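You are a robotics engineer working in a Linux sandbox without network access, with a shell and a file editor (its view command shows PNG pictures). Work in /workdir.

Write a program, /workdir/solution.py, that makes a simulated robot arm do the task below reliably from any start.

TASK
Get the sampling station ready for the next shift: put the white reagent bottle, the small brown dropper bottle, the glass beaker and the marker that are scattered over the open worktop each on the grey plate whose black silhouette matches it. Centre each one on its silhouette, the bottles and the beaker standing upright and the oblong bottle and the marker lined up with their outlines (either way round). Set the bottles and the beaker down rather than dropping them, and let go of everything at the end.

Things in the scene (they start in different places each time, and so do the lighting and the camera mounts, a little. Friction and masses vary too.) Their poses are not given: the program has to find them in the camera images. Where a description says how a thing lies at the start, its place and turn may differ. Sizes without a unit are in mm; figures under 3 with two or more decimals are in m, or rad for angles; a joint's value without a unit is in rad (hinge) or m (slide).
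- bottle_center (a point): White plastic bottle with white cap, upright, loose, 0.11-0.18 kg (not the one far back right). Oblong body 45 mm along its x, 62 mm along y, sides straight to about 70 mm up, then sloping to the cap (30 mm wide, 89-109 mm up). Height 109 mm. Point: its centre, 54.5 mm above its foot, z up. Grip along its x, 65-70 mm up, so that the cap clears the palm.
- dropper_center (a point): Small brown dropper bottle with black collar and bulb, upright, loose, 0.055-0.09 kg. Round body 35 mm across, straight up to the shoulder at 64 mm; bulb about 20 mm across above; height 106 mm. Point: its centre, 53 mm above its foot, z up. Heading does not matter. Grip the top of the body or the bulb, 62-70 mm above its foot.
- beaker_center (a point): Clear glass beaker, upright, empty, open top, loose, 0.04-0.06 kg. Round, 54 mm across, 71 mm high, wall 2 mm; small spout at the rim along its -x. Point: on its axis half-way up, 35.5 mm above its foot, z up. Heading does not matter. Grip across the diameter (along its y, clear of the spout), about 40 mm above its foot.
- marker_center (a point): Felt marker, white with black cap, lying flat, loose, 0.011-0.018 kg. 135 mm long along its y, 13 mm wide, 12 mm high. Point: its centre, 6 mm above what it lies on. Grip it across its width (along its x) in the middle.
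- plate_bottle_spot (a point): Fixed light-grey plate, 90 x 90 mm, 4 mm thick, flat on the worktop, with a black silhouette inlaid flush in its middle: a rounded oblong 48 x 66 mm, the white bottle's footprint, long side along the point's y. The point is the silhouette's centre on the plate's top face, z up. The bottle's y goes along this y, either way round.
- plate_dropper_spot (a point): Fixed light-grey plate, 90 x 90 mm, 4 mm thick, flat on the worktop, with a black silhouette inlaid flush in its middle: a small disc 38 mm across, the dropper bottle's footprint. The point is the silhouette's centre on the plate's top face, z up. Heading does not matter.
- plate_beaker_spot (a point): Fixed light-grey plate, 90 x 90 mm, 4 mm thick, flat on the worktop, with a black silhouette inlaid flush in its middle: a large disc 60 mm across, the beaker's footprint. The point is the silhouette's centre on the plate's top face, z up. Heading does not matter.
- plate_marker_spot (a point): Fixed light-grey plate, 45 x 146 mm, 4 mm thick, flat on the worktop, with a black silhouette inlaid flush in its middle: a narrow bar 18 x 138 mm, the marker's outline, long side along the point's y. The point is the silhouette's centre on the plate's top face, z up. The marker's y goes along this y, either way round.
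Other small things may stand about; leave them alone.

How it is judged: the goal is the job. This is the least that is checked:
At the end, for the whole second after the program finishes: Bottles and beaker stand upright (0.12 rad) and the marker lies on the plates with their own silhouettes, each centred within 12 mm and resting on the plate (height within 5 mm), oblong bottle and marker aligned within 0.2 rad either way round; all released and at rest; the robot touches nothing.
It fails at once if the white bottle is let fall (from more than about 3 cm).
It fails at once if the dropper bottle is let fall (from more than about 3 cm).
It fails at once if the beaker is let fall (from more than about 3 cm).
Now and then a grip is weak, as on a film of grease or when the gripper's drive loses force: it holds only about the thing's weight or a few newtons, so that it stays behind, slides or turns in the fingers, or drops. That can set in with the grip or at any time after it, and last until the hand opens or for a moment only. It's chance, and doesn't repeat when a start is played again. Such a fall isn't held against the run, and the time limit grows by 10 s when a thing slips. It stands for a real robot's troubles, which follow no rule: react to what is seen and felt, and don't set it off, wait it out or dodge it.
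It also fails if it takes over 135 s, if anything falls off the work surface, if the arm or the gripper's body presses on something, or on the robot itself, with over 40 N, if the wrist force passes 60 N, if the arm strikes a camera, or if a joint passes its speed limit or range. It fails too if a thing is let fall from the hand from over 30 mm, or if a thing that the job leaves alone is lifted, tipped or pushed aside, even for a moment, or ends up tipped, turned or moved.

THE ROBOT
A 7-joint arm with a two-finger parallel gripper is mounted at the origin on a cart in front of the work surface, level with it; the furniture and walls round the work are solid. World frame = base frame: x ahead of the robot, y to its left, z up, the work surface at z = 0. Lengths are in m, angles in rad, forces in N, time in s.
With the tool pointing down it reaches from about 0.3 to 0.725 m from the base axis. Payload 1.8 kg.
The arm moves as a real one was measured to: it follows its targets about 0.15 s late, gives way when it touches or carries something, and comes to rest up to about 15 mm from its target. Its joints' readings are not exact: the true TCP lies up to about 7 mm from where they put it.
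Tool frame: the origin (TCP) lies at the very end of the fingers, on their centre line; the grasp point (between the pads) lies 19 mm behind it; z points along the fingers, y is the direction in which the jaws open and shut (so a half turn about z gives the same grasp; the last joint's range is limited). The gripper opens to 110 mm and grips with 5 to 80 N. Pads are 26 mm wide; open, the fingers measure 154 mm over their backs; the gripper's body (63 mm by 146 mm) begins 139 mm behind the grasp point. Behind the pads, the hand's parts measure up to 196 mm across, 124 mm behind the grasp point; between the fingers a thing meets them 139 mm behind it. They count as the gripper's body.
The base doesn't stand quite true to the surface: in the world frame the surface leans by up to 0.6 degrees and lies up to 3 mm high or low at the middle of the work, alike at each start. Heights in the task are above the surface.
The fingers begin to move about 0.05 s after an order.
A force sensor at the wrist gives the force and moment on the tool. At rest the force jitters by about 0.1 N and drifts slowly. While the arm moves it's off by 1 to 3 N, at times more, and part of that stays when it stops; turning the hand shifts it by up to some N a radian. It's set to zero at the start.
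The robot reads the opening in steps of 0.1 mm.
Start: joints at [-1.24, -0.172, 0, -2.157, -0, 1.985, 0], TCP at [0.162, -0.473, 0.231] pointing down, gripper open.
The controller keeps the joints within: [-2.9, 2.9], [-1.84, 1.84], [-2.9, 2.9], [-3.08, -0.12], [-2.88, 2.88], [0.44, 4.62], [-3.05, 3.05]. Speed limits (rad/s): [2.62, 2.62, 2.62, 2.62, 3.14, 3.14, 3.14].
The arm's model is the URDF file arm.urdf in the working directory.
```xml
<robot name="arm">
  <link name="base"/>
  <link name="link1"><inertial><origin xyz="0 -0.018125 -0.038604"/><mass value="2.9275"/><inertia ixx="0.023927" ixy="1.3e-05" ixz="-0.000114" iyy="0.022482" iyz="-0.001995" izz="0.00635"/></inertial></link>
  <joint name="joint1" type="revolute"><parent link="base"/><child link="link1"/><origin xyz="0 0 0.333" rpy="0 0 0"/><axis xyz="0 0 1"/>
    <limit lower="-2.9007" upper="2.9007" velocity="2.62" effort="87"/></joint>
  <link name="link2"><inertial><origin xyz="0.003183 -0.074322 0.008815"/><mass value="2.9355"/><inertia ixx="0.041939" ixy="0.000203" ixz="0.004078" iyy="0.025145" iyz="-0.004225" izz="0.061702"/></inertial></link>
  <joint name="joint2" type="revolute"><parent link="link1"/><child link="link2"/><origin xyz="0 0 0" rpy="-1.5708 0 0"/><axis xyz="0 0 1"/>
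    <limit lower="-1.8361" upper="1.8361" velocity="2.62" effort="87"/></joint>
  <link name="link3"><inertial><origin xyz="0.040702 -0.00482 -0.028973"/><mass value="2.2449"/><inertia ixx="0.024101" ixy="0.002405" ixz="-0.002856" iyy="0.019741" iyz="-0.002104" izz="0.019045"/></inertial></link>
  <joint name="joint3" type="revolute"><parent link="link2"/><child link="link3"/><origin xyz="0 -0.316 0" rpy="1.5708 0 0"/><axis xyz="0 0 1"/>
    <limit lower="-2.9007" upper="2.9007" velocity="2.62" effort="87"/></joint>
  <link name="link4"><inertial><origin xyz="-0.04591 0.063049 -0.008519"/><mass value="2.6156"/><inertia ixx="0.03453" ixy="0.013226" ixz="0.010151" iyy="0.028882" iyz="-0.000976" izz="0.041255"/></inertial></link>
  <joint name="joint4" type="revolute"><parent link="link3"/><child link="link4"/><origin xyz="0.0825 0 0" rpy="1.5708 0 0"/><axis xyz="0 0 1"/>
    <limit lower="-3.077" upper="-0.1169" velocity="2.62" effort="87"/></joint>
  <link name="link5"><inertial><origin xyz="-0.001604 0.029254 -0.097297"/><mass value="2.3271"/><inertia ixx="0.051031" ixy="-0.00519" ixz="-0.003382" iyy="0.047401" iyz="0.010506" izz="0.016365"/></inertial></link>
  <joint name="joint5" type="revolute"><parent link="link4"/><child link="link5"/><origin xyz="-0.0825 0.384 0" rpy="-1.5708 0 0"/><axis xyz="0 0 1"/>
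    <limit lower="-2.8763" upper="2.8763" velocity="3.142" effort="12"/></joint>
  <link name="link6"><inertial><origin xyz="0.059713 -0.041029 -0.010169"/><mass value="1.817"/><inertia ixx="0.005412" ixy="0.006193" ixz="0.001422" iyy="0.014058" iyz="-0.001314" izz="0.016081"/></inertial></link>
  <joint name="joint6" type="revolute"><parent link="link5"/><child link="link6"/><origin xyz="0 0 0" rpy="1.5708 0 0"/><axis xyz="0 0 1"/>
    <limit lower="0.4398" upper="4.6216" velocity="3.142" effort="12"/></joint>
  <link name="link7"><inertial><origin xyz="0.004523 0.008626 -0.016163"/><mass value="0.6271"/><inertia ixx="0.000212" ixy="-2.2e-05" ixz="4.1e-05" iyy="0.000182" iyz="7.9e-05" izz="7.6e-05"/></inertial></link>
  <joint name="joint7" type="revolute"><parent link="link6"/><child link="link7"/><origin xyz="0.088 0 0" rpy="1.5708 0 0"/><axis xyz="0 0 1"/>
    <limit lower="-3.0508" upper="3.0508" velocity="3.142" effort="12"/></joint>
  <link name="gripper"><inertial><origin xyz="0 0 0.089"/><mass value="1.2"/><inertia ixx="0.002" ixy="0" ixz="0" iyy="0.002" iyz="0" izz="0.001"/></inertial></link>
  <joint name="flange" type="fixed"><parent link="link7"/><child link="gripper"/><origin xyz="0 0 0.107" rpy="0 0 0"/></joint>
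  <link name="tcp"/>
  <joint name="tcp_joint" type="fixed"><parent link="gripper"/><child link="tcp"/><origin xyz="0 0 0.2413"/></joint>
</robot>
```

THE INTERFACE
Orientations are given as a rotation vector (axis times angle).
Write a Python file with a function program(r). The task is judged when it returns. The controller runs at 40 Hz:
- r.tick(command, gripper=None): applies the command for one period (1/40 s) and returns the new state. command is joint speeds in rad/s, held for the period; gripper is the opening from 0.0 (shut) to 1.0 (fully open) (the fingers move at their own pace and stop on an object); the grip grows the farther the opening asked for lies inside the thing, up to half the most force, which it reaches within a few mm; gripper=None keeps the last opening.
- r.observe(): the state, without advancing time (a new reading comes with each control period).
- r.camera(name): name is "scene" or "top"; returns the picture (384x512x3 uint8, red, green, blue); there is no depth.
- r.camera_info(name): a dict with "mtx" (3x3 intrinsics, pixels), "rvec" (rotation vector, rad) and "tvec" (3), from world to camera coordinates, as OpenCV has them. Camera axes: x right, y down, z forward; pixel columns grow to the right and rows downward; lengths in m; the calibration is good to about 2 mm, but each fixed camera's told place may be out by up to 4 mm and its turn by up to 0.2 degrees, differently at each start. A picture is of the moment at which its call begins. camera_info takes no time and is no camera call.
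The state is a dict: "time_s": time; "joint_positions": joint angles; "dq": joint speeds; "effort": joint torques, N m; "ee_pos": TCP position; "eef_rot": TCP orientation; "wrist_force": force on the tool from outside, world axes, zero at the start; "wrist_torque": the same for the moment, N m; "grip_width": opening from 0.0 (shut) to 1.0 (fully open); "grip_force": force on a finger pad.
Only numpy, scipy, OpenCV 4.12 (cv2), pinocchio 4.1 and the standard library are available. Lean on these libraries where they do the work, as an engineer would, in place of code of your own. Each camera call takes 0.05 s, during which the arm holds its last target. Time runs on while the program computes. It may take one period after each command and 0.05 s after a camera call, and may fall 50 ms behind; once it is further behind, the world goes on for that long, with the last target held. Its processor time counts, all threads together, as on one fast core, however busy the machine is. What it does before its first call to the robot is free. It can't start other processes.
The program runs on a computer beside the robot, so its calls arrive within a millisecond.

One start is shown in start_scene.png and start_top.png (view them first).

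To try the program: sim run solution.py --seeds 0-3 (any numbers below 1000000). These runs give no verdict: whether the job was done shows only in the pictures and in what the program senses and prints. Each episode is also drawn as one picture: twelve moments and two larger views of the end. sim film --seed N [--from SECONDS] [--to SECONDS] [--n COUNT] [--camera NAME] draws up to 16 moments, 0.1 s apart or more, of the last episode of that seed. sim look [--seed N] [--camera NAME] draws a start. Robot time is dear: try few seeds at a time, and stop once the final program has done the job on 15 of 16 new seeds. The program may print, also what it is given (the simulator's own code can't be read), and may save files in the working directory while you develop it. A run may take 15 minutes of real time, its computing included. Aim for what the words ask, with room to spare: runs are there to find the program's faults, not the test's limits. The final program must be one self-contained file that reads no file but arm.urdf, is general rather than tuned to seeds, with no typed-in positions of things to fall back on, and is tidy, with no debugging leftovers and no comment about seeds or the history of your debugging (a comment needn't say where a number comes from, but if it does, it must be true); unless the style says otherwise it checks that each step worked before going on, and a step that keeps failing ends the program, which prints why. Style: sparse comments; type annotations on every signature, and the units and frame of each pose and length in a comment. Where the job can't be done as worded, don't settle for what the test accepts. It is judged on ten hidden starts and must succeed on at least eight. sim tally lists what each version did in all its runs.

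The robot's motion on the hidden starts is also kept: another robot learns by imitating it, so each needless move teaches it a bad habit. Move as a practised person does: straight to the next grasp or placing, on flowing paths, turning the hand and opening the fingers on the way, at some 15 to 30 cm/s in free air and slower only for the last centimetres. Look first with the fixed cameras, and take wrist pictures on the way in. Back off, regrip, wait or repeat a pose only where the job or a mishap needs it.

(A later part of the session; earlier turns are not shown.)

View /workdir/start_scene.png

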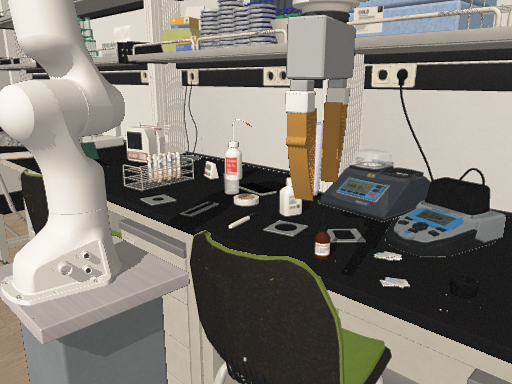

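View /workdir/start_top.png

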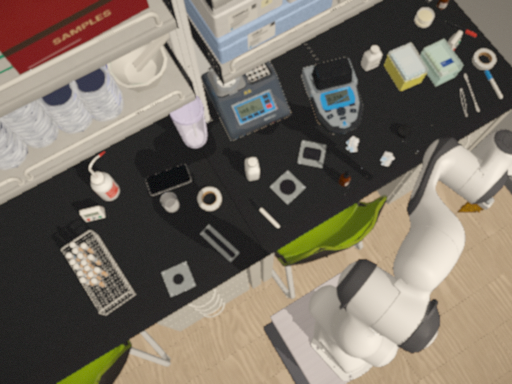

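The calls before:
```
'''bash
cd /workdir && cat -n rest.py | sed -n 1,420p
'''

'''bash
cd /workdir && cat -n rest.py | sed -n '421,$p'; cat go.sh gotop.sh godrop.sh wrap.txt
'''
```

```text
     1	
     2	
     3	# ---------------------------------------------------------------- arm
     4	
     5	DT = 1 / 40
     6	FULL_OPENING = 0.110
     7	FIRM_GRIP = 20.0  # force on a pad
     8	CRUISE, DESCENT, CREEP = 0.28, 0.16, 0.028  # speeds, m/s
     9	TURN_RATE = 1.4  # rad/s
    10	SHELF_X = 0.72  # the wrist stays short of the shelves
    11	# A hand pose is (x, y, z, yaw, lean) of the TCP. The jaws move at right angles to yaw. At lean 0 the
    12	# fingers point down; a positive lean takes the wrist towards yaw.
    13	UP = np.array([0.0, 0.0, 1.0, 0.0, 0.0])
    14	
    15	
    16	def hand_rotation(pose: Array) -> Array:
    17	    return rot_z(pose[3]) @ pin.exp3(np.array([0.0, pose[4], 0.0])) @ np.diag([1.0, -1.0, -1.0])
    18	
    19	
    20	def at_height(pose: Array, z: float) -> Array:
    21	    return pose + (z - pose[2]) * UP
    22	
    23	
    24	def timed(waypoints: list[Array], speeds: list[float], blend: float = 0.5) -> Array:
    25	    """One hand pose per period along the waypoints, corners rounded over `blend` seconds."""
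    26	    points = np.array(waypoints)
    27	    legs = np.diff(points, axis=0)
    28	    spans = np.maximum(np.linalg.norm(legs[:, :3], axis=1) / speeds, np.hypot(legs[:, 3], 2 * legs[:, 4]) / TURN_RATE)
    29	    times = np.r_[0, np.cumsum(spans + 1e-6)]
    30	    kernel = np.hanning(int(blend / DT) + 2)[1:-1]
    31	    at = np.arange(2 - len(kernel), times[-1] / DT + len(kernel)) * DT
    32	    return np.array([np.convolve(np.interp(at, times, c), kernel / kernel.sum(), "valid")
    33	                     for c in points.T]).T
    34	
    35	
    36	class Arm:
    37	    """Follows hand poses, making up for the servo's lag and friction."""
    38	
    39	    # Servo model: stiffness and damping of the flange (shift, turn) and of the joints.
    40	    FLANGE_STIFFNESS = np.repeat([750.0, 15.0], 3)
    41	    FLANGE_DAMPING = np.repeat([37.0, 2.0], 3)
    42	    JOINT_STIFFNESS = np.diag([40.0, 30, 50, 25, 35, 25, 10])
    43	    JOINT_DAMPING = np.diag([4.0, 6, 5, 5, 3, 2, 1])
    44	    FRICTION = np.array([0.65, 1.1, 0.65, 0.75, 0.55, 0.7, 0.4])  # N m
    45	    DELAY = 3  # periods before an order shows in the readings
    46	
    47	    def __init__(self, robot: Any) -> None:
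    48	        self.robot = robot
    49	        self.model = pin.buildModelFromUrdf("arm.urdf")
    50	        self.data = self.model.createData()
    51	        self.tcp, self.flange = (self.model.getFrameId(name) for name in ("tcp", "gripper"))
    52	        self.state = robot.observe()
    53	        self.q = np.array(self.state["joint_positions"])
    54	        self.target = self.q.copy()
    55	        self.recent = deque([self.q] * (self.DELAY + 1), self.DELAY + 1)
    56	        self.speed, self.lead, self.drag, self.trim = np.zeros((4, 7))
    57	        x_axis = pin.exp3(self.state["eef_rot"])[:, 0]
    58	        self.pose = np.r_[self.state["ee_pos"], np.arctan2(x_axis[1], x_axis[0]), 0.0]
    59	        self.stride = np.zeros(5)
    60	        self.opening = self.wanted_opening = self.width
    61	        self.finger_speed = 0.1
    62	
    63	    @property
    64	    def width(self) -> float:
    65	        return self.state["grip_width"] * FULL_OPENING
    66	
    67	    def solve(self, pose: Array, q: Array, rounds: int = 2) -> Array:
    68	        """Joint angles near q for a hand pose, the elbow kept upright."""
    69	        q = q.copy()
    70	        for _ in range(rounds):
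    71	            jacobian = pin.computeFrameJacobian(self.model, self.data, q, self.tcp, pin.LOCAL_WORLD_ALIGNED)
    72	            now = pin.updateFramePlacement(self.model, self.data, self.tcp)
    73	            error = np.r_[pose[:3] - now.translation, pin.log3(hand_rotation(pose) @ now.rotation.T)]
    74	            rows = np.vstack([jacobian, np.eye(7)[2]])
    75	            q += np.linalg.solve(rows.T @ rows + 1e-5 * np.eye(7), rows.T @ np.r_[error, -q[2]])
    76	        return q
    77	
    78	    def links(self, q: Array) -> list[pin.SE3]:
    79	        """Frames of the base and the seven links."""
    80	        pin.forwardKinematics(self.model, self.data, q)
    81	        return [frame.copy() for frame in self.data.oMi]
    82	
    83	    def spine(self, q: Array) -> tuple[Array, Array]:
    84	        """Centres and radii of balls that cover the arm from the shoulder to the fingertips."""
    85	        links = self.links(q)
    86	        knots = [links[k].translation for k in (2, 4, 5)] + [links[7].act(np.array([0, 0, z])) for z in (-0.06, 0.32)]
    87	        return (np.vstack([np.linspace(a, b, 6) for a, b in pairwise(knots)]),
    88	                np.repeat([0.09, 0.10, 0.085, 0.06], 6))
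    89	
    90	    def can_lean(self, waypoints: list[Array]) -> bool:
    91	        """Whether the leaning hand can pass these poses, clear of joint limits, base, worktop and shelves."""
    92	        q = self.q
    93	        for pose in np.vstack([np.linspace(a, b, 6) for a, b in pairwise([self.pose, *waypoints])]):
    94	            q = self.solve(pose, q, 4)
    95	            links = self.links(q)
    96	            wrist = np.array([links[6].translation, links[7].act(np.array([0, 0, -0.06]))])
    97	            missed = np.linalg.norm(links[7].act(np.array([0, 0, 0.3483])) - pose[:3])
    98	            slack = np.minimum(q - self.model.lowerPositionLimit, self.model.upperPositionLimit - q)
    99	            if (missed > 0.002 or slack.min() < 0.2 or wrist[:, 0].max() > SHELF_X - 0.04
   100	                    or wrist[:, 2].min() < 0.19 or np.hypot(*wrist[:, :2].T).min() < 0.27):
   101	                return False
   102	        return True
   103	
   104	    def set_fingers(self, opening: float, speed: float = 0.1) -> None:
   105	        self.wanted_opening, self.finger_speed = min(opening, FULL_OPENING), speed
   106	
   107	    def step(self, pose: Array) -> None:
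   108	        """Go to a hand pose in one period."""
   109	        q = self.solve(pose, self.q)
   110	        speed = (q - self.q) / DT
   111	        jacobian = pin.computeFrameJacobian(self.model, self.data, q, self.flange, pin.LOCAL_WORLD_ALIGNED)
   112	        stiffness = jacobian.T * self.FLANGE_STIFFNESS @ jacobian + self.JOINT_STIFFNESS
   113	        damping = jacobian.T * self.FLANGE_DAMPING @ jacobian + self.JOINT_DAMPING
   114	        error = self.recent[0] - self.state["joint_positions"]
   115	        self.recent.append(q)
   116	        # A joint that sticks off its target first takes up its friction; only then is it trimmed.
   117	        nudge = DT * np.clip(error, -0.015, 0.015) / (1 + (np.linalg.norm(jacobian[:3] @ speed) / 0.2) ** 2)
   118	        self.drag = np.clip(self.drag + np.clip(speed * DT / 0.002, -0.3, 0.3) + 700 * nudge, -1, 1)
   119	        sliding = (self.drag * error > 0.9 * abs(error)) | (abs(speed) > 0.01)
   120	        self.trim = np.clip(self.trim + 0.6 * nudge * sliding, -0.03, 0.03)
   121	        torque = (damping @ speed + self.FRICTION * self.drag
   122	                  + pin.crba(self.model, self.data, q) @ np.clip((speed - self.speed) / DT, -3, 3))
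   123	        self.lead += 0.7 * (np.linalg.solve(stiffness, torque) - self.lead)
   124	        limit = 0.75 * self.model.velocityLimit
   125	        command = np.clip((q + self.lead + self.trim - self.target) / DT, -limit, limit)
   126	        self.target += command * DT
   127	        self.q, self.speed, self.stride, self.pose = q, speed, pose - self.pose, pose
   128	        reach = self.finger_speed * DT
   129	        self.opening += np.clip(self.wanted_opening - self.opening, -reach, reach)
   130	        self.state = self.robot.tick(command, float(self.opening / FULL_OPENING))
   131	
   132	    def follow(self, waypoints: list[Array], speeds: list[float], blend: float = 0.5) -> None:
   133	        for pose in timed([self.pose, *waypoints], speeds, blend):
   134	            self.step(pose)
   135	
   136	    def brake(self) -> None:
   137	        stride = self.stride
   138	        for share in np.linspace(0.9, 0, int(np.linalg.norm(stride[:3]) / DT ** 2 / 1.3) + 1):
   139	            self.step(self.pose + share * stride)
   140	
   141	    def hold(self, seconds: float) -> None:
   142	        for _ in range(round(seconds / DT)):
   143	            self.step(self.pose)
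   144	
   145	    def close(self) -> bool:
   146	        """Close the fingers gently; returns whether they grip firmly."""
   147	        self.set_fingers(0.0, 0.09)
   148	        stalled = 0
   149	        while stalled < 8 and self.state["grip_force"] < FIRM_GRIP:
   150	            width = self.width
   151	            self.hold(DT)
   152	            stalled = stalled + 1 if width - self.width < 0.0003 else 0
   153	        self.set_fingers(0.0, 0.4)
   154	        self.hold(0.1)
   155	        return self.state["grip_force"] > FIRM_GRIP
   156	
   157	    def open(self, opening: float) -> None:
   158	        self.opening = max(self.opening, self.width - 0.004)
   159	        self.set_fingers(opening, 0.09)
   160	        for _ in range(60):
   161	            self.hold(DT)
   162	            if self.width > opening - 0.01:
   163	                return
   164	        raise StepFailed("the fingers do not open")
   165	
   166	    def look(self, camera: str = "top") -> View:
   167	        info = self.robot.camera_info(camera)
   168	        matrix = info["mtx"] @ np.c_[cv2.Rodrigues(info["rvec"])[0], info["tvec"]]
   169	        return View(self.robot.camera(camera).astype(np.float32), matrix)
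   170	
   171	
   172	# ---------------------------------------------------------------- planning
   173	
   174	@dataclass(frozen=True)
   175	class Grip:
   176	    width: float  # of the thing between the jaws
   177	    tip: float  # height of the fingertips above the thing's foot
   178	    height: float  # of the thing
   179	    room: float  # radius of the thing and the fingers on it, seen from above
   180	    slide: float  # how far it can slide down between the pads
   181	
   182	    @property
   183	    def lift(self) -> float:
   184	        """How far it goes straight up before it moves sideways."""
   185	        return float(np.clip(self.slide + 0.02, CLEARANCE, 0.055))
   186	
   187	
   188	GRIPS = dict(bottle=Grip(0.045, 0.047, 0.109, 0.057, 0.025), dropper=Grip(0.035, 0.043, 0.106, 0.052, 0.020),
   189	             beaker=Grip(0.054, 0.021, 0.071, 0.062, 0.050), marker=Grip(0.013, 0.0, 0.012, 0.068, 0.010))
   190	JAW_ROOM = 0.030  # opening beyond a thing's width
   191	CLEARANCE = 0.030  # kept over things in the way
   192	CLUTTER_HEIGHT, APPARATUS_HEIGHT = 0.035, 0.12  # allowed for small and large unknown things
   193	
   194	
   195	def solid(name: str, pose: Array, fallen: Shape | None = None) -> Array:
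   196	    """Points on the surface of a thing at a flat pose."""
   197	    if name == "marker":
   198	        points = np.linspace([0, -MARKER_LENGTH / 2, 0.012], [0, MARKER_LENGTH / 2, 0.012], 12)
   199	    else:
   200	        points = np.vstack([p for p, _ in (fallen or SHAPES[name]).parts])[::2]
   201	    return points @ rot_z(pose[2]).T + [*pose[:2], 0]
   202	
   203	
   204	def find_clutter(flat: View, known: dict[Shape, Array]) -> Array:
   205	    """Points on top of whatever else stands on the worktop."""
   206	    brightness = flat.image.max(2)
   207	    mask = (brightness > np.median(brightness) + 45).astype(np.uint8)
   208	    mask[:, :int(to_cell(WORKTOP[0])[0]) + 4] = 0
   209	    mask[mask_of(flat, [line for shape, pose in known.items() for line in outlines(flat, shape, pose)], 3)] = 0
   210	    count, labels, stats, _ = cv2.connectedComponentsWithStats(mask)
   211	    points = [np.zeros((0, 3))]
   212	    for k in range(1, count):
   213	        if stats[k, cv2.CC_STAT_AREA] >= 12:
   214	            small = stats[k, cv2.CC_STAT_AREA] * CELL ** 2 < 0.007
   215	            cells = np.unique(np.argwhere(labels == k)[:, ::-1] // 3, axis=0) * 3 + 1
   216	            height = CLUTTER_HEIGHT if small else APPARATUS_HEIGHT
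   217	            points.append(np.c_[MAP_ORIGIN + cells * CELL, np.full(len(cells), height)])
   218	    return np.vstack(points)
   219	
   220	
   221	def finger_gap(hand: Array, opening: float, obstacles: Array) -> float:
   222	    """Least distance from the open fingers, which thicken upwards, to the obstacles."""
   223	    x, y, z = ((obstacles - hand[:3]) @ hand_rotation(hand)).T
   224	    half_x = np.where(z < -0.14, 0.045, 0.018)
   225	    half_y = opening / 2 + np.clip(0.008 - 0.45 * z, 0.008, 0.045)
   226	    gaps = np.hypot(np.maximum(abs(x) - half_x, 0), np.maximum(abs(y) - half_y, 0))
   227	    return float(gaps[z < 0.012].min(initial=1.0))
   228	
   229	
   230	def awkwardness(hands: Array) -> float:
   231	    """Cost of hand poses that bring the wrist's handle near the shelves or its joint near the limit."""
   232	    handle = hands[:, 0] + 0.09 * np.cos(hands[:, 3] - np.pi / 4)
   233	    last_joint = np.arctan2(hands[:, 1], hands[:, 0]) - hands[:, 3]
   234	    return 200 * max(handle.max() - SHELF_X, 0) + 100 * max(abs(last_joint).max() - 2.7, 0)
   235	
   236	
   237	def route(start: Array, goal: Array, obstacles: Array, laden: Grip | None = None) -> tuple[float, Array]:
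   238	    """Cost and hand poses of an arch from start to goal, over or round the obstacles.
   239	
   240	    A laden hand would rather not pass over anything, and stays back from the worktop's edge.
   241	    """
   242	    radius, hang = (laden.room, laden.tip) if laden else (0.058, 0.0)
   243	    u = np.linspace(0, 1, 25)[:, None]
   244	    chord = (goal - start)[:2]
   245	    length = np.linalg.norm(chord) + 1e-9
   246	    best = (np.inf, np.zeros(0))
   247	    for bend in (0, 0.03, -0.03, 0.06, -0.06, 0.09, -0.09, 0.13, -0.13):
   248	        if abs(bend) > 0.4 * length:
   249	            break
   250	        path = start + u * (goal - start)
   251	        path[:, :2] += bend * 4 * u * (1 - u) * chord[::-1] * [-1, 1] / length
   252	        distance = cdist(path[:, :2], obstacles[:, :2])
   253	        floor = ((distance < radius + 0.02) * obstacles[:, 2]).max(1, initial=0) + hang + CLEARANCE
   254	        floor = np.maximum(floor, path[:, 2] + min(0.03, 0.1 * length) * 4 * (u * (1 - u))[:, 0])
   255	        along = u[:, 0] * length
   256	        z = (floor - 0.7 * abs(along - along[:, None])).max(1)
   257	        path[:, 2] = np.minimum(np.maximum.accumulate(z), np.maximum.accumulate(z[::-1])[::-1])
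   258	        travel = np.linalg.norm(np.diff(np.vstack([start, path, goal])[:, :3], axis=0), axis=1).sum()
   259	        cost = travel / CRUISE + 10 * (path[:, 2].max() - max(start[2], goal[2])) + awkwardness(path)
   260	        cost += 100 * max(0.34 - np.hypot(*path[:, :2].T).min(), 0)
   261	        if laden:
   262	            over = distance[:, obstacles[:, 2] > 0.02].min(1, initial=1.0) < radius
   263	            cost += 5 * length * over.mean()
   264	            cost += 100 * max(min(0.38, start[0], goal[0]) - path[:, 0].min(), 0)
   265	        if cost < best[0]:
   266	            best = cost, path
   267	    return best
   268	
   269	
   270	@dataclass
   271	class Thing:
   272	    pose: Array  # flat pose of its middle; the beaker's heading is that of its spout
   273	    plate: Array  # flat pose of its silhouette
   274	    fallen: Shape | None = None  # its shape if it lies on its side
   275	    placed: bool = False
   276	    checked: bool = False
   277	    tries: int = 0
   278	
   279	
   280	def choose_grasp(name: str, thing: Thing, hand: Array, obstacles: Array) -> tuple[float, Array, Array]:
   281	    """Cost, and the hand poses for picking and placing that need least turning and leave room."""
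   282	    grip = GRIPS[name]
   283	    halves = np.pi * np.arange(-1, 2)
   284	    if name == "dropper":
   285	        picks = hand[3] + np.arange(-6, 7) * np.pi / 12
   286	    elif name == "beaker":
   287	        picks = (hand[3] + wrap(thing.pose[2] - hand[3]) + halves[:, None] + [-0.25, 0, 0.25]).ravel()
   288	    else:
   289	        picks = hand[3] + wrap(thing.pose[2] + np.pi / 2 - hand[3]) + halves
   290	    if SHAPES[name].period:
   291	        places = hand[3] + wrap(thing.plate[2] + np.pi / 2 - hand[3]) + halves
   292	    else:
   293	        places = np.r_[picks, hand[3] + np.arange(-4, 5) * np.pi / 6]
   294	
   295	    def costs(xy: Array, yaws: Array) -> Array:
   296	        hands = [np.r_[xy, grip.tip, yaw, 0] for yaw in yaws]
   297	        return np.array([awkwardness(h[None]) + 0.1 * abs(h[3] - np.arctan2(xy[1], xy[0]))
   298	                         + 150 * max(0.025 - finger_gap(h, grip.width + JAW_ROOM, obstacles), 0)
   299	                         for h in hands])
   300	
   301	    total = ((costs(thing.pose[:2], picks) + 0.4 * abs(picks - hand[3]))[:, None]
   302	             + costs(thing.plate[:2], places) + 0.5 * abs(places - picks[:, None]))
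   303	    i, j = np.unravel_index(total.argmin(), total.shape)
   304	    return (total[i, j], np.r_[thing.pose[:2], grip.tip, picks[i], 0],
   305	            np.r_[thing.plate[:2], grip.tip + PLATE_TOP, places[j], 0])
   306	
   307	
   308	def carry_route(name: str, pick: Array, place: Array, obstacles: Array) -> tuple[float, Array]:
   309	    grip = GRIPS[name]
   310	    return route(pick + grip.lift * UP, place + (CLEARANCE + 0.005) * UP, obstacles, grip)
   311	
   312	
   313	# ---------------------------------------------------------------- the job
   314	
   315	ON_SPOT, IN_LINE = 0.008, 0.14  # how well a thing must be seen to sit on its silhouette
   316	GOOD_FIT = 0.3  # most contrast that a thing's shape may leave unexplained
   317	FALLEN_GRIP = 0.032  # from the foot of a fallen thing to the fingertips
   318	MOST_TRIES = 5
   319	
   320	
   321	class Mishap(Exception):
   322	    """Something went wrong that another try may mend."""
   323	
   324	
   325	class WeakGrip(Mishap):
   326	    """The thing in the hand is no longer held firmly."""
   327	
   328	
   329	class Job:
   330	    """Poses here are as the top camera sees them; `offset` leads to the joint readings' frame."""
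   331	
   332	    def __init__(self, robot: Any) -> None:
   333	        self.arm = Arm(robot)
   334	        self.offset = np.zeros(5)  # hand pose as seen, less as read
   335	        self.exit_height = 0.0  # the fingertips rise to this before they move off
   336	        top, scene = self.arm.look(), self.arm.look("scene")
   337	        flat = top.worktop_map()
   338	        poses = find_all(top)
   339	        self.things = {name: Thing(poses[SHAPES[name]].copy(), poses[PLATES[name]]) for name in GRIPS}
   340	        self.clutter = find_clutter(flat, poses)
   341	        loose = mask_of(top, [line for shape in SHAPES.values() for line in outlines(top, shape, poses[shape])], 2)
   342	        beaker, marker = self.things["beaker"], self.things["marker"]
   343	        beaker.pose[2] = spout_heading(top, beaker.pose)
   344	        marker.pose = marker_pose(marker.pose, cap_evidence(top, marker.pose)
   345	                                  + 0.5 * cap_evidence(scene, marker.pose))
   346	        self.bare = np.where(loose[..., None], np.median(flat.image, (0, 1)), top.image)
   347	        self.view, self.view_q = top, self.arm.q
   348	
   349	    @property
   350	    def hand(self) -> Array:
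   351	        return self.arm.pose + self.offset
   352	
   353	    def look(self) -> None:
   354	        """Take a top picture and note how the arm stood."""
   355	        self.view_q = self.arm.state["joint_positions"]
   356	        self.view = self.arm.look()
   357	        self.view.bare = self.bare
   358	
   359	    def obstacles(self, but: str = "", moved: tuple[str, ...] = ()) -> Array:
   360	        """Points of all but one thing, those named in `moved` taken as on their plates."""
   361	        return np.vstack([self.clutter] + [solid(name, thing.plate) if name in moved else solid(name, thing.pose, thing.fallen)
   362	                                           for name, thing in self.things.items() if name != but])
   363	
   364	    def support(self, xy: Array) -> float:
   365	        """Height of what a thing at xy stands on."""
   366	        for name, thing in self.things.items():
   367	            half = PLATES[name].parts[0][0][:, :2].max(0)
   368	            if (abs((xy - thing.plate[:2]) @ rot_z(thing.plate[2])[:2, :2]) < half + 0.005).all():
   369	                return PLATE_TOP
   370	        return 0.0
   371	
   372	    def best_order(self) -> list[str]:
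   373	        """The order of the remaining things with the least travel and the most room."""
   374	        moves = {}
   375	
   376	        def total(order: tuple[str, ...]) -> float:
   377	            cost, at = 0.0, self.hand[:2]
   378	            for k, name in enumerate(order):
   379	                thing, key = self.things[name], (name, frozenset(order[:k]))
   380	                if key not in moves:
   381	                    others = self.obstacles(name, order[:k])
   382	                    grasp, pick, place = choose_grasp(name, thing, np.zeros(5), others)
   383	                    moves[key] = grasp + carry_route(name, pick, place, others)[0]
   384	                cost += moves[key] + np.linalg.norm(thing.pose[:2] - at) / CRUISE
   385	                at = thing.plate[:2]
   386	            return cost
   387	
   388	        return list(min(permutations(n for n, t in self.things.items() if not t.placed), key=total))
   389	
   390	    # ------------------------------------------------------------ moving
   391	
   392	    def travel(self, path: Array, goal: Array, touch: bool, holding: bool = False) -> bool:
   393	        """Follow an arch and come down on the goal; with `touch`, creep on until something is felt.
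   394	
   395	        Returns whether something was felt. The wrist is sighted on the way in.
   396	        """
   397	        arm = self.arm
   398	        points, speeds = [self.hand, *path], [DESCENT] + [CRUISE] * (len(path) - 1) + [DESCENT]
   399	        if touch:
   400	            points, speeds = points + [goal + 0.015 * UP, goal - 0.028 * UP], speeds + [CREEP]
   401	        else:
   402	            points.append(goal)
   403	        poses = timed(points, speeds)
   404	        under_way = np.linalg.norm(poses[:, :2] - goal[:2], axis=1) > 0.002
   405	        look_at = max(int(poses[:, 2].argmax()), np.flatnonzero(under_way).max(initial=0) + 1)
   406	        seen, width, forces = self.offset, arm.width, [arm.state["wrist_force"]] * 10
   407	        for k, pose in enumerate(poses):
   408	            if k == look_at:
   409	                self.look()
   410	                found = wrist_offset(self.view, arm.links(self.view_q)[6])
   411	                print("   offset", None if found is None else (found * 1e3).round(1))  #DBG
   412	                seen = seen if found is None else np.r_[found, 0, 0, 0]
   413	            self.offset = self.offset + 0.15 * (seen - self.offset)
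   414	            arm.step(pose - self.offset)
   415	            if holding and (arm.width < width - 0.004 or k < look_at and arm.state["grip_force"] < FIRM_GRIP):
   416	                arm.brake()
   417	                raise WeakGrip("the grip gave way")
   418	            forces.append(arm.state["wrist_force"])
   419	            push = forces[-1] - np.median(forces[-10:-3], 0)
   420	            creeping = poses[max(k - 8, 0), 2] - pose[2] < 8 * DT * 2 * CREEP
```

```text
   421	            if k > look_at and push[2] > (2.5 if touch and creeping else 8.0) or np.linalg.norm(push) > 16:
   422	                self.ease_off()
   423	                if touch and k > look_at:
   424	                    return True
   425	                raise Mishap("the hand met something")
   426	        return False
   427	
   428	    def ease_off(self) -> None:
   429	        """Stop pressing on what was just touched; fingertips that are down on the surface lift off it."""
   430	        arm, z = self.arm, self.arm.state["ee_pos"][2]
   431	        arm.follow([at_height(arm.pose, z + (0.0015 if z < 0.015 else 0))], [2 * CREEP], 0.1)
   432	
   433	    def free_route(self, goal: Array) -> Array:
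   434	        """Arch for the empty hand, which first rises clear of the thing it is at."""
   435	        start = self.hand
   436	        start[2] = max(start[2], self.exit_height)
   437	        return route(start, goal, self.obstacles())[1]
   438	
   439	    def hidden(self, q: Array, xy: Array, margin: float) -> bool:
   440	        """Whether the arm at joint angles q hides anything within `margin` of xy from the top camera."""
   441	        spine, radii = self.arm.spine(q)
   442	        point = np.r_[xy, 0.04]
   443	        ray = (self.view.eye - point) / np.linalg.norm(self.view.eye - point)
   444	        return bool((np.linalg.norm(np.cross(spine - point, ray), axis=1) < radii + margin).any())
   445	
   446	    def stand_clear(self, places: list[Array], margin: float) -> None:
   447	        """Move the hand the shortest way to where the top camera sees these places, and look."""
   448	        arm, start = self.arm, self.hand
   449	        options = []
   450	        for radius, angle in product((0.37, 0.45, 0.53, 0.61), np.arange(-1.4, 1.41, 0.1)):
   451	            yaw = start[3] + 0.5 * (angle - np.arctan2(start[1], start[0]))
   452	            goal = np.r_[radius * np.cos(angle), radius * np.sin(angle), 0.16, yaw, 0]
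   453	            if not awkwardness(goal[None]) and abs(goal[1]) < 0.52:
   454	                options.append(goal)
   455	        options.sort(key=lambda p: np.linalg.norm(p[:2] - start[:2]))
   456	        for goal in options:
   457	            q = arm.solve(goal, arm.q, 6)
   458	            if not any(self.hidden(q, xy, margin) for xy in places):
   459	                break
   460	        else:
   461	            raise StepFailed("the arm cannot get out of the camera's way")
   462	        path = self.free_route(goal)
   463	        arm.follow(list(path - self.offset), [DESCENT] + [CRUISE] * (len(path) - 1))
   464	        self.exit_height = 0.0
   465	        self.look()
   466	
   467	    # ------------------------------------------------------------ handling
   468	
   469	    def approach(self, name: str, pick: Array) -> None:
   470	        arm, grip = self.arm, GRIPS[name]
   471	        path = self.free_route(at_height(pick, grip.height + CLEARANCE))
   472	        self.exit_height = grip.height + CLEARANCE
   473	        arm.set_fingers(grip.width + JAW_ROOM, 0.03)
   474	        if name != "marker":
   475	            self.travel(path, pick, touch=False)
   476	        elif not self.travel(path, pick + 0.003 * UP, touch=True):
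   477	            raise Mishap("the worktop was not felt")
   478	        self.check_visible()
   479	
   480	    def between_pads(self, name: str) -> bool:
   481	        return -0.011 < self.arm.width - GRIPS[name].width < 0.005
   482	
   483	    def carry(self, name: str, place: Array) -> None:
   484	        """Grip the thing between the fingers and set it down on its plate.
   485	
   486	        If the grip gives way, the thing is put down where it can be, still between the fingers.
   487	        """
   488	        arm, thing = self.arm, self.things[name]
   489	        firm = arm.close()
   490	        print(f"   t {arm.state['time_s']:.1f} grip {name} w {arm.width*1e3:.1f} f {arm.state['grip_force']:.1f} at", (arm.state["ee_pos"]*1e3).round(1), ((arm.state["ee_pos"] - arm.pose[:3])*1e3).round(1))  #DBG
   491	        if not self.between_pads(name):
   492	            raise Mishap(f"the fingers closed to {arm.width * 1e3:.0f} mm")
   493	        if not firm:
   494	            raise WeakGrip("the grip is weak")
   495	        others = self.obstacles(name)
   496	        held = np.r_[arm.state["ee_pos"], arm.pose[3:]] + self.offset
   497	        along_pads = (thing.pose[:2] - held[:2]) @ rot_z(held[3])[:2, 0]
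   498	        height = held[2] - self.support(held[:2])
   499	        goal = np.r_[place[:2] - along_pads * rot_z(place[3])[:2, 0], height + PLATE_TOP, place[3:]]
   500	        try:
   501	            self.travel(carry_route(name, held, goal, others)[1], goal, touch=True, holding=True)
   502	            if self.hand[2] > goal[2] + GRIPS[name].slide + 0.008:
   503	                others = np.vstack([others, disc(0.06, 0.1) + [*goal[:2], 0], np.r_[goal[:2], 0.1]])
   504	                arm.follow([arm.pose + 0.02 * UP], [DESCENT], 0.25)
   505	                raise Mishap("something is on its plate")
   506	            thing.placed = True
   507	            print(f"   t {arm.state['time_s']:.1f} down {name} w {arm.width*1e3:.1f} f {arm.state['grip_force']:.1f} err", ((arm.state["ee_pos"] + self.offset[:3] - goal[:3])*1e3).round(1))  #DBG
   508	        except Mishap:
   509	            print(f"   t {arm.state['time_s']:.1f} SLIP w {arm.width*1e3:.1f} f {arm.state['grip_force']:.1f} at", (arm.state["ee_pos"]*1e3).round(1))  #DBG
   510	            self.put_down(name, height, others)
   511	            raise
   512	        finally:
   513	            hand = self.hand
   514	            thing.pose = np.r_[hand[:2] + along_pads * rot_z(hand[3])[:2, 0], thing.pose[2] + hand[3] - held[3]]
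   515	
   516	    def transfer(self, name: str) -> None:
   517	        """Take a thing to its plate, gripping it anew if the grip gives way; the hand ends open."""
   518	        arm, thing, grip = self.arm, self.things[name], GRIPS[name]
   519	        _, pick, place = choose_grasp(name, thing, self.hand, self.obstacles(name))
   520	        try:
   521	            self.approach(name, pick + self.support(pick[:2]) * UP)
   522	            for regrips_left in (2, 1, 0):
   523	                try:
   524	                    return self.carry(name, place)
   525	                except WeakGrip as weak:
   526	                    if not regrips_left or not self.between_pads(name):
   527	                        raise
   528	                    print(f"{name}: {weak}; gripping it anew")
   529	                    arm.open(grip.width + JAW_ROOM / 2)
   530	                    if name != "marker":
   531	                        z = grip.tip + self.support(thing.pose[:2])
   532	                        arm.follow([at_height(arm.pose, z)], [DESCENT], 0.2)
   533	        finally:
   534	            arm.open(grip.width + JAW_ROOM)
   535	
   536	    def free_spots(self, near: Array, radius: float, obstacles: Array) -> Array:
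   537	        """Places (x, y) on the worktop with this much room round them, the nearest first."""
   538	        spots = near + np.array(sorted(product(np.arange(-16, 17) * 0.015, repeat=2), key=np.linalg.norm))
   539	        inside = (spots > WORKTOP[0] + 0.04).all(1) & (spots < WORKTOP[1] - 0.05).all(1)
   540	        spots = spots[inside & (cKDTree(obstacles[:, :2]).query(spots)[0] > radius)]
   541	        if not len(spots):
   542	            raise StepFailed("there is no free place on the worktop")
   543	        return spots
   544	
   545	    def put_down(self, name: str, height: float, obstacles: Array) -> None:
   546	        """Lower a thing that is still between the fingers on to the nearest free place.
   547	
   548	        `height` is the TCP's when the thing, as first gripped, stands on the worktop.
   549	        """
   550	        grip, above = GRIPS[name], self.hand
   551	        if self.arm.width > 0.004:
   552	            if above[2] > height + 0.02:
   553	                above[:2] = self.free_spots(above[:2], grip.room, obstacles)[0]
   554	            self.lower(above, height + self.support(above[:2]) - 0.005)
   555	
   556	    def lower(self, above: Array, lowest: float) -> None:
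   557	        """Go to a pose and down from there until something is felt or the TCP is at its lowest."""
   558	        arm = self.arm
   559	        points = [self.hand, above, at_height(above, min(above[2], lowest + 0.025)), at_height(above, lowest)]
   560	        forces = [arm.state["wrist_force"][2]] * 10
   561	        for pose in timed(points, [DESCENT, 0.09, 0.04], 0.25):
   562	            arm.step(pose - self.offset)
   563	            forces.append(arm.state["wrist_force"][2])
   564	            if arm.width < 0.004:
   565	                return arm.brake()
   566	            if forces[-1] - np.median(forces[-10:-3]) > 4.0:
   567	                return self.ease_off()
   568	
   569	    # ------------------------------------------------------------ a thing that has fallen over
   570	
   571	    def plan_righting(self, name: str, width: float) -> tuple[Array, Array]:
   572	        """Hand poses for gripping a fallen thing and for putting it down again.
   573	
   574	        The hand leans one way to grip and the other way to set it on its foot. Where the arm cannot
   575	        lean so, the thing is only turned to lie across the arm, with more room round it.
   576	        """
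   577	        thing, others = self.things[name], self.obstacles(name)
   578	        point = thing.pose[:2] + FALLEN_GRIP * rot_z(thing.pose[2])[:2, 0]
   579	        yaw = self.hand[3] + wrap(thing.pose[2] - self.hand[3])
   580	        sense = np.sign(np.cos(yaw - thing.pose[2]))
   581	
   582	        def works(poses: list[Array]) -> bool:
   583	            return (all(finger_gap(p, width + JAW_ROOM, others) > 0.01 for p in poses)
   584	                    and self.arm.can_lean([w for p in poses for w in (p + 0.1 * UP, p, p + 0.1 * UP)]))
   585	
   586	        def stand(xy: Array, yaw: float, lean: float) -> Array:
   587	            return np.r_[xy, FALLEN_GRIP + self.support(xy), yaw, lean - np.sign(lean) * np.pi / 2]
   588	
   589	        spots = self.free_spots(point, 0.09, others)
   590	        spots = [xy for xy in spots[::4] if not any(self.support(xy + d) for d in disc(0.06, 0)[::2, :2])]
   591	        turns = sorted(np.arange(-6, 7) * np.pi / 12, key=abs)
   592	        for lean in sense * np.array([0.8, 0.55]):
   593	            pick = np.r_[point, 0.012, yaw, lean]
   594	            if works([pick]):
   595	                for xy, turn in product(spots[:12], turns):
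   596	                    if works([pick, stand(xy, yaw + turn, lean)]):
   597	                        return pick, stand(xy, yaw + turn, lean)
   598	        pick = np.r_[point, 0.002, yaw, 0]
   599	        for xy, half in product(spots, (0, -np.pi, np.pi)):
   600	            across = yaw + wrap(np.arctan2(xy[1], xy[0]) + np.pi / 2 - yaw) + half
   601	            if works([np.r_[xy, 0.012, across, sense * 0.8], stand(xy, across, sense * 0.8)]):
   602	                return pick, np.r_[xy, 0.002, across, 0]
   603	        raise StepFailed(f"the {name} has fallen over and there is no room to stand it up")
   604	
   605	    def right(self, name: str) -> None:
   606	        """Stand a fallen thing on its foot, or lay it where that can be done."""
   607	        arm, thing = self.arm, self.things[name]
   608	        width = np.ptp(thing.fallen.parts[0][0][:, 1])
   609	        pick, place = self.plan_righting(name, width)
   610	        arm.set_fingers(width + JAW_ROOM, 0.06)
   611	        path = self.free_route(at_height(pick, 0.14))
   612	        arm.follow([*(path - self.offset), at_height(pick, 0.07) - self.offset], [CRUISE] * len(path) + [DESCENT])
   613	        self.lower(self.hand, pick[2] - 0.01)
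   614	        if arm.close() and arm.width > width - 0.012:
   615	            line = np.linspace(pick[:2], place[:2], 10)
   616	            others = self.obstacles(name)
   617	            z = 0.085 + others[cdist(others[:, :2], line).min(1) < 0.09, 2].max(initial=0)
   618	            arm.follow([at_height(p, z) - self.offset for p in (pick, place)], [DESCENT, DESCENT])
   619	            self.lower(self.hand, place[2] - 0.012)
   620	            thing.pose = np.r_[place[:2], thing.pose[2] + place[3] - pick[3]]
   621	        arm.open(width + JAW_ROOM)
   622	        self.exit_height = 0.15
   623	        arm.follow([at_height(arm.pose, 0.15), at_height(arm.pose, 0.17) * [1, 1, 1, 1, 0]], [DESCENT, DESCENT])
   624	
   625	    # ------------------------------------------------------------ checking
   626	
   627	    def sight(self, name: str, guess: Array) -> tuple[Array, float]:
   628	        """Flat pose of a thing in the last picture, from a guess for the part that shows, and the misfit."""
   629	        thing, z = self.things[name], self.support(guess[:2])
   630	        pose, misfit = refine(self.view, SHAPES[name], guess, z)
   631	        if name == "marker":
   632	            expected = 2.0 * np.cos(pose[2] - thing.pose[2])
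   633	            pose = marker_pose(pose, cap_evidence(self.view, pose, z) + expected)
   634	        return pose, misfit
   635	
   636	    def on_plate(self, name: str, pose: Array) -> bool:
   637	        plate = self.things[name].plate
   638	        in_line = not SHAPES[name].period or abs(wrap(pose[2] - plate[2])) < IN_LINE
   639	        return in_line and np.linalg.norm(pose[:2] - plate[:2]) < ON_SPOT
   640	
   641	    def check_visible(self) -> None:
   642	        """Tick off the placed things that the last picture shows to be right."""
   643	        for name, thing in self.things.items():
   644	            if thing.placed and not thing.checked and not self.hidden(self.view_q, thing.pose[:2], 0.04):
   645	                pose, misfit = self.sight(name, seen_pose(name, thing.pose))
   646	                thing.checked = misfit < GOOD_FIT and self.on_plate(name, pose)
   647	                print("   check", name, ((pose - thing.plate)[:2] * 1e3).round(1), round(misfit, 3), round(wrap(pose[2] - thing.plate[2]), 3), thing.checked)  #DBG
   648	
   649	    def relocate(self, name: str) -> bool:
   650	        """Find a thing anew, standing or lying, by what differs from the bare worktop in the last picture."""
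   651	        view, thing = self.view, self.things[name]
   652	        lines = [line for other, t in self.things.items() if other != name
   653	                 for line in outlines(view, SHAPES[other], seen_pose(other, t.pose))]
   654	        spine, radii = self.arm.spine(self.view_q)
   655	        lines += [view.project(p + (r + 0.02) * circle(np.arange(0, 6.2, 0.4))) for p, r in zip(spine, radii)]
   656	        shade = np.clip(view.image.sum(2) / (view.bare.sum(2) + 1), 0.4, 1.0)[..., None]
   657	        changed = (abs(view.image - shade * view.bare).max(2) > 12) & ~mask_of(view, lines, 3)
   658	        changed = cv2.morphologyEx(changed.astype(np.uint8), cv2.MORPH_CLOSE, np.ones((3, 3)))[..., None] > 0
   659	        ground = np.median(view.worktop_map().image, (0, 1))
   660	        flat = View(np.where(changed, view.image, ground), view.matrix).worktop_map()
   661	        starts = [(SHAPES[name], seen_pose(name, thing.pose))]
   662	        starts += [(shape, search(flat, shape)[0]) for shape in (SHAPES[name], *FALLEN[name])]
   663	        fits = [(shape, *refine(view, shape, guess, self.support(guess[:2]))) for shape, guess in starts]
   664	        pixels = np.unique(np.vstack([pixels_near(view, outlines(view, s, p), 3) for s, p, _ in fits]), axis=0)
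   665	        behind = backdrop(view, SHAPES[name], pixels)[:, :1]
   666	        errors = [np.mean(misfit_of(view, s, p, self.support(p[:2]), pixels, behind) ** 2) for s, p, _ in fits]
   667	        print("   relocate", name, [(f[1].round(3).tolist(), round(f[2], 2), round(e)) for f, e in zip(fits, errors)])  #DBG
   668	        shape, pose, misfit = fits[np.argmin(errors)]
   669	        if misfit > 2 * GOOD_FIT:
   670	            return False
   671	        thing.fallen = None if shape is SHAPES[name] else shape
   672	        if not thing.fallen:
   673	            pose = self.sight(name, pose)[0]
   674	            if name == "beaker":
   675	                pose[2] = spout_heading(view, pose) if not self.support(pose[:2]) else thing.pose[2]
   676	        thing.pose = pose
   677	        thing.placed = thing.checked = not thing.fallen and self.on_plate(name, pose)
   678	        return True
   679	
   680	    def recover(self, name: str) -> None:
   681	        """Take a clear look at a thing that is in doubt, and stand it up if it has fallen over."""
   682	        thing = self.things[name]
   683	        while True:
   684	            thing.tries += 1
   685	            if thing.tries > MOST_TRIES:
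   686	                raise StepFailed(f"the {name} is not on its plate after {MOST_TRIES} tries")
   687	            self.stand_clear([thing.pose[:2]], 0.16)
   688	            if not self.relocate(name):
   689	                self.stand_clear([np.r_[0.5, y] for y in np.linspace(-0.3, 0.3, 5)], 0.12)
   690	                if not self.relocate(name):
   691	                    raise StepFailed(f"the {name} is not to be seen")
   692	            if not thing.fallen:
   693	                break
   694	            print(f"{name}: it has fallen over")
   695	            self.right(name)
   696	        for other in self.things.values():
   697	            if other is not thing and np.linalg.norm(other.pose[:2] - thing.pose[:2]) < 0.15:
   698	                other.checked = False
   699	
   700	    def run(self) -> None:
   701	        order = self.best_order()
   702	        while not all(thing.checked for thing in self.things.values()):
   703	            if order:
   704	                name = order.pop(0)
   705	                try:
   706	                    self.transfer(name)
   707	                    continue
   708	                except Mishap as mishap:
   709	                    print(f"{name}: {mishap}")
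   710	                    print("   t", self.arm.state["time_s"])  #DBG
   711	            else:
   712	                self.stand_clear([t.pose[:2] for t in self.things.values() if not t.checked], 0.05)
   713	                self.check_visible()
   714	                name = next((n for n, t in self.things.items() if not t.checked), "")
   715	            if name:
   716	                self.recover(name)
   717	                order = self.best_order()
   718	
   719	
   720	def program(r: Any) -> None:
   721	    try:
   722	        Job(r).run()
   723	        print("All four things are on their plates.")
   724	    except StepFailed as failure:
   725	        print(f"Stopped: {failure}")
cat vis.py rest.py wrap.txt > dev.py; mkdir -p logs
sim run dev.py --seeds $1 > out.txt; sed 's/data/logs/g' ren.py > ren2.py; python ren2.py < out.txt; grep -v KEY out.txt; cat out.txt >> all_out.txt
(cat vis.py rest.py; echo "DROP='$2';TY=$3"; cat topple.txt wrap.txt) > dev.py
sim run dev.py --seeds $1 > out.txt; python ren2.py < out.txt; grep -v -e KEY -e offset out.txt
(cat vis.py rest.py; echo "DROP='$2'"; cat drop.txt wrap.txt) > dev.py
sim run dev.py --seeds $1 > out.txt; python ren2.py < out.txt; grep -v -e KEY -e offset out.txt


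_prog = program
def program(r):
    import pickle
    class W:
        log=[];pics=[]
        def tick(s,c,g=None):
            st=r.tick(c,g);s.log.append(dict(st,cmd=np.array(c),g=g,ref=ARM[0].pose.copy()));return st
        def observe(s): return r.observe()
        def camera_info(s,n): return r.camera_info(n)
        def camera(s,n):
            st=r.observe();im=r.camera(n);s.pics.append((n,st,im));return im
    ARM=[];oi=Arm.__init__
    def ni(self,rb): ARM.append(self);oi(self,rb)
    Arm.__init__=ni
    w=W()
    try: _prog(w)
    finally:
        w.camera('scene');w.camera('top')
        k="%08d"%int(abs(r.camera_info("top")["tvec"][0])*1e8)
        pickle.dump(dict(log=w.log,pics=w.pics,top=r.camera_info('top'),scene=r.camera_info('scene')),open(f"logs/{k}.pkl","wb"));print("KEY",k)
```

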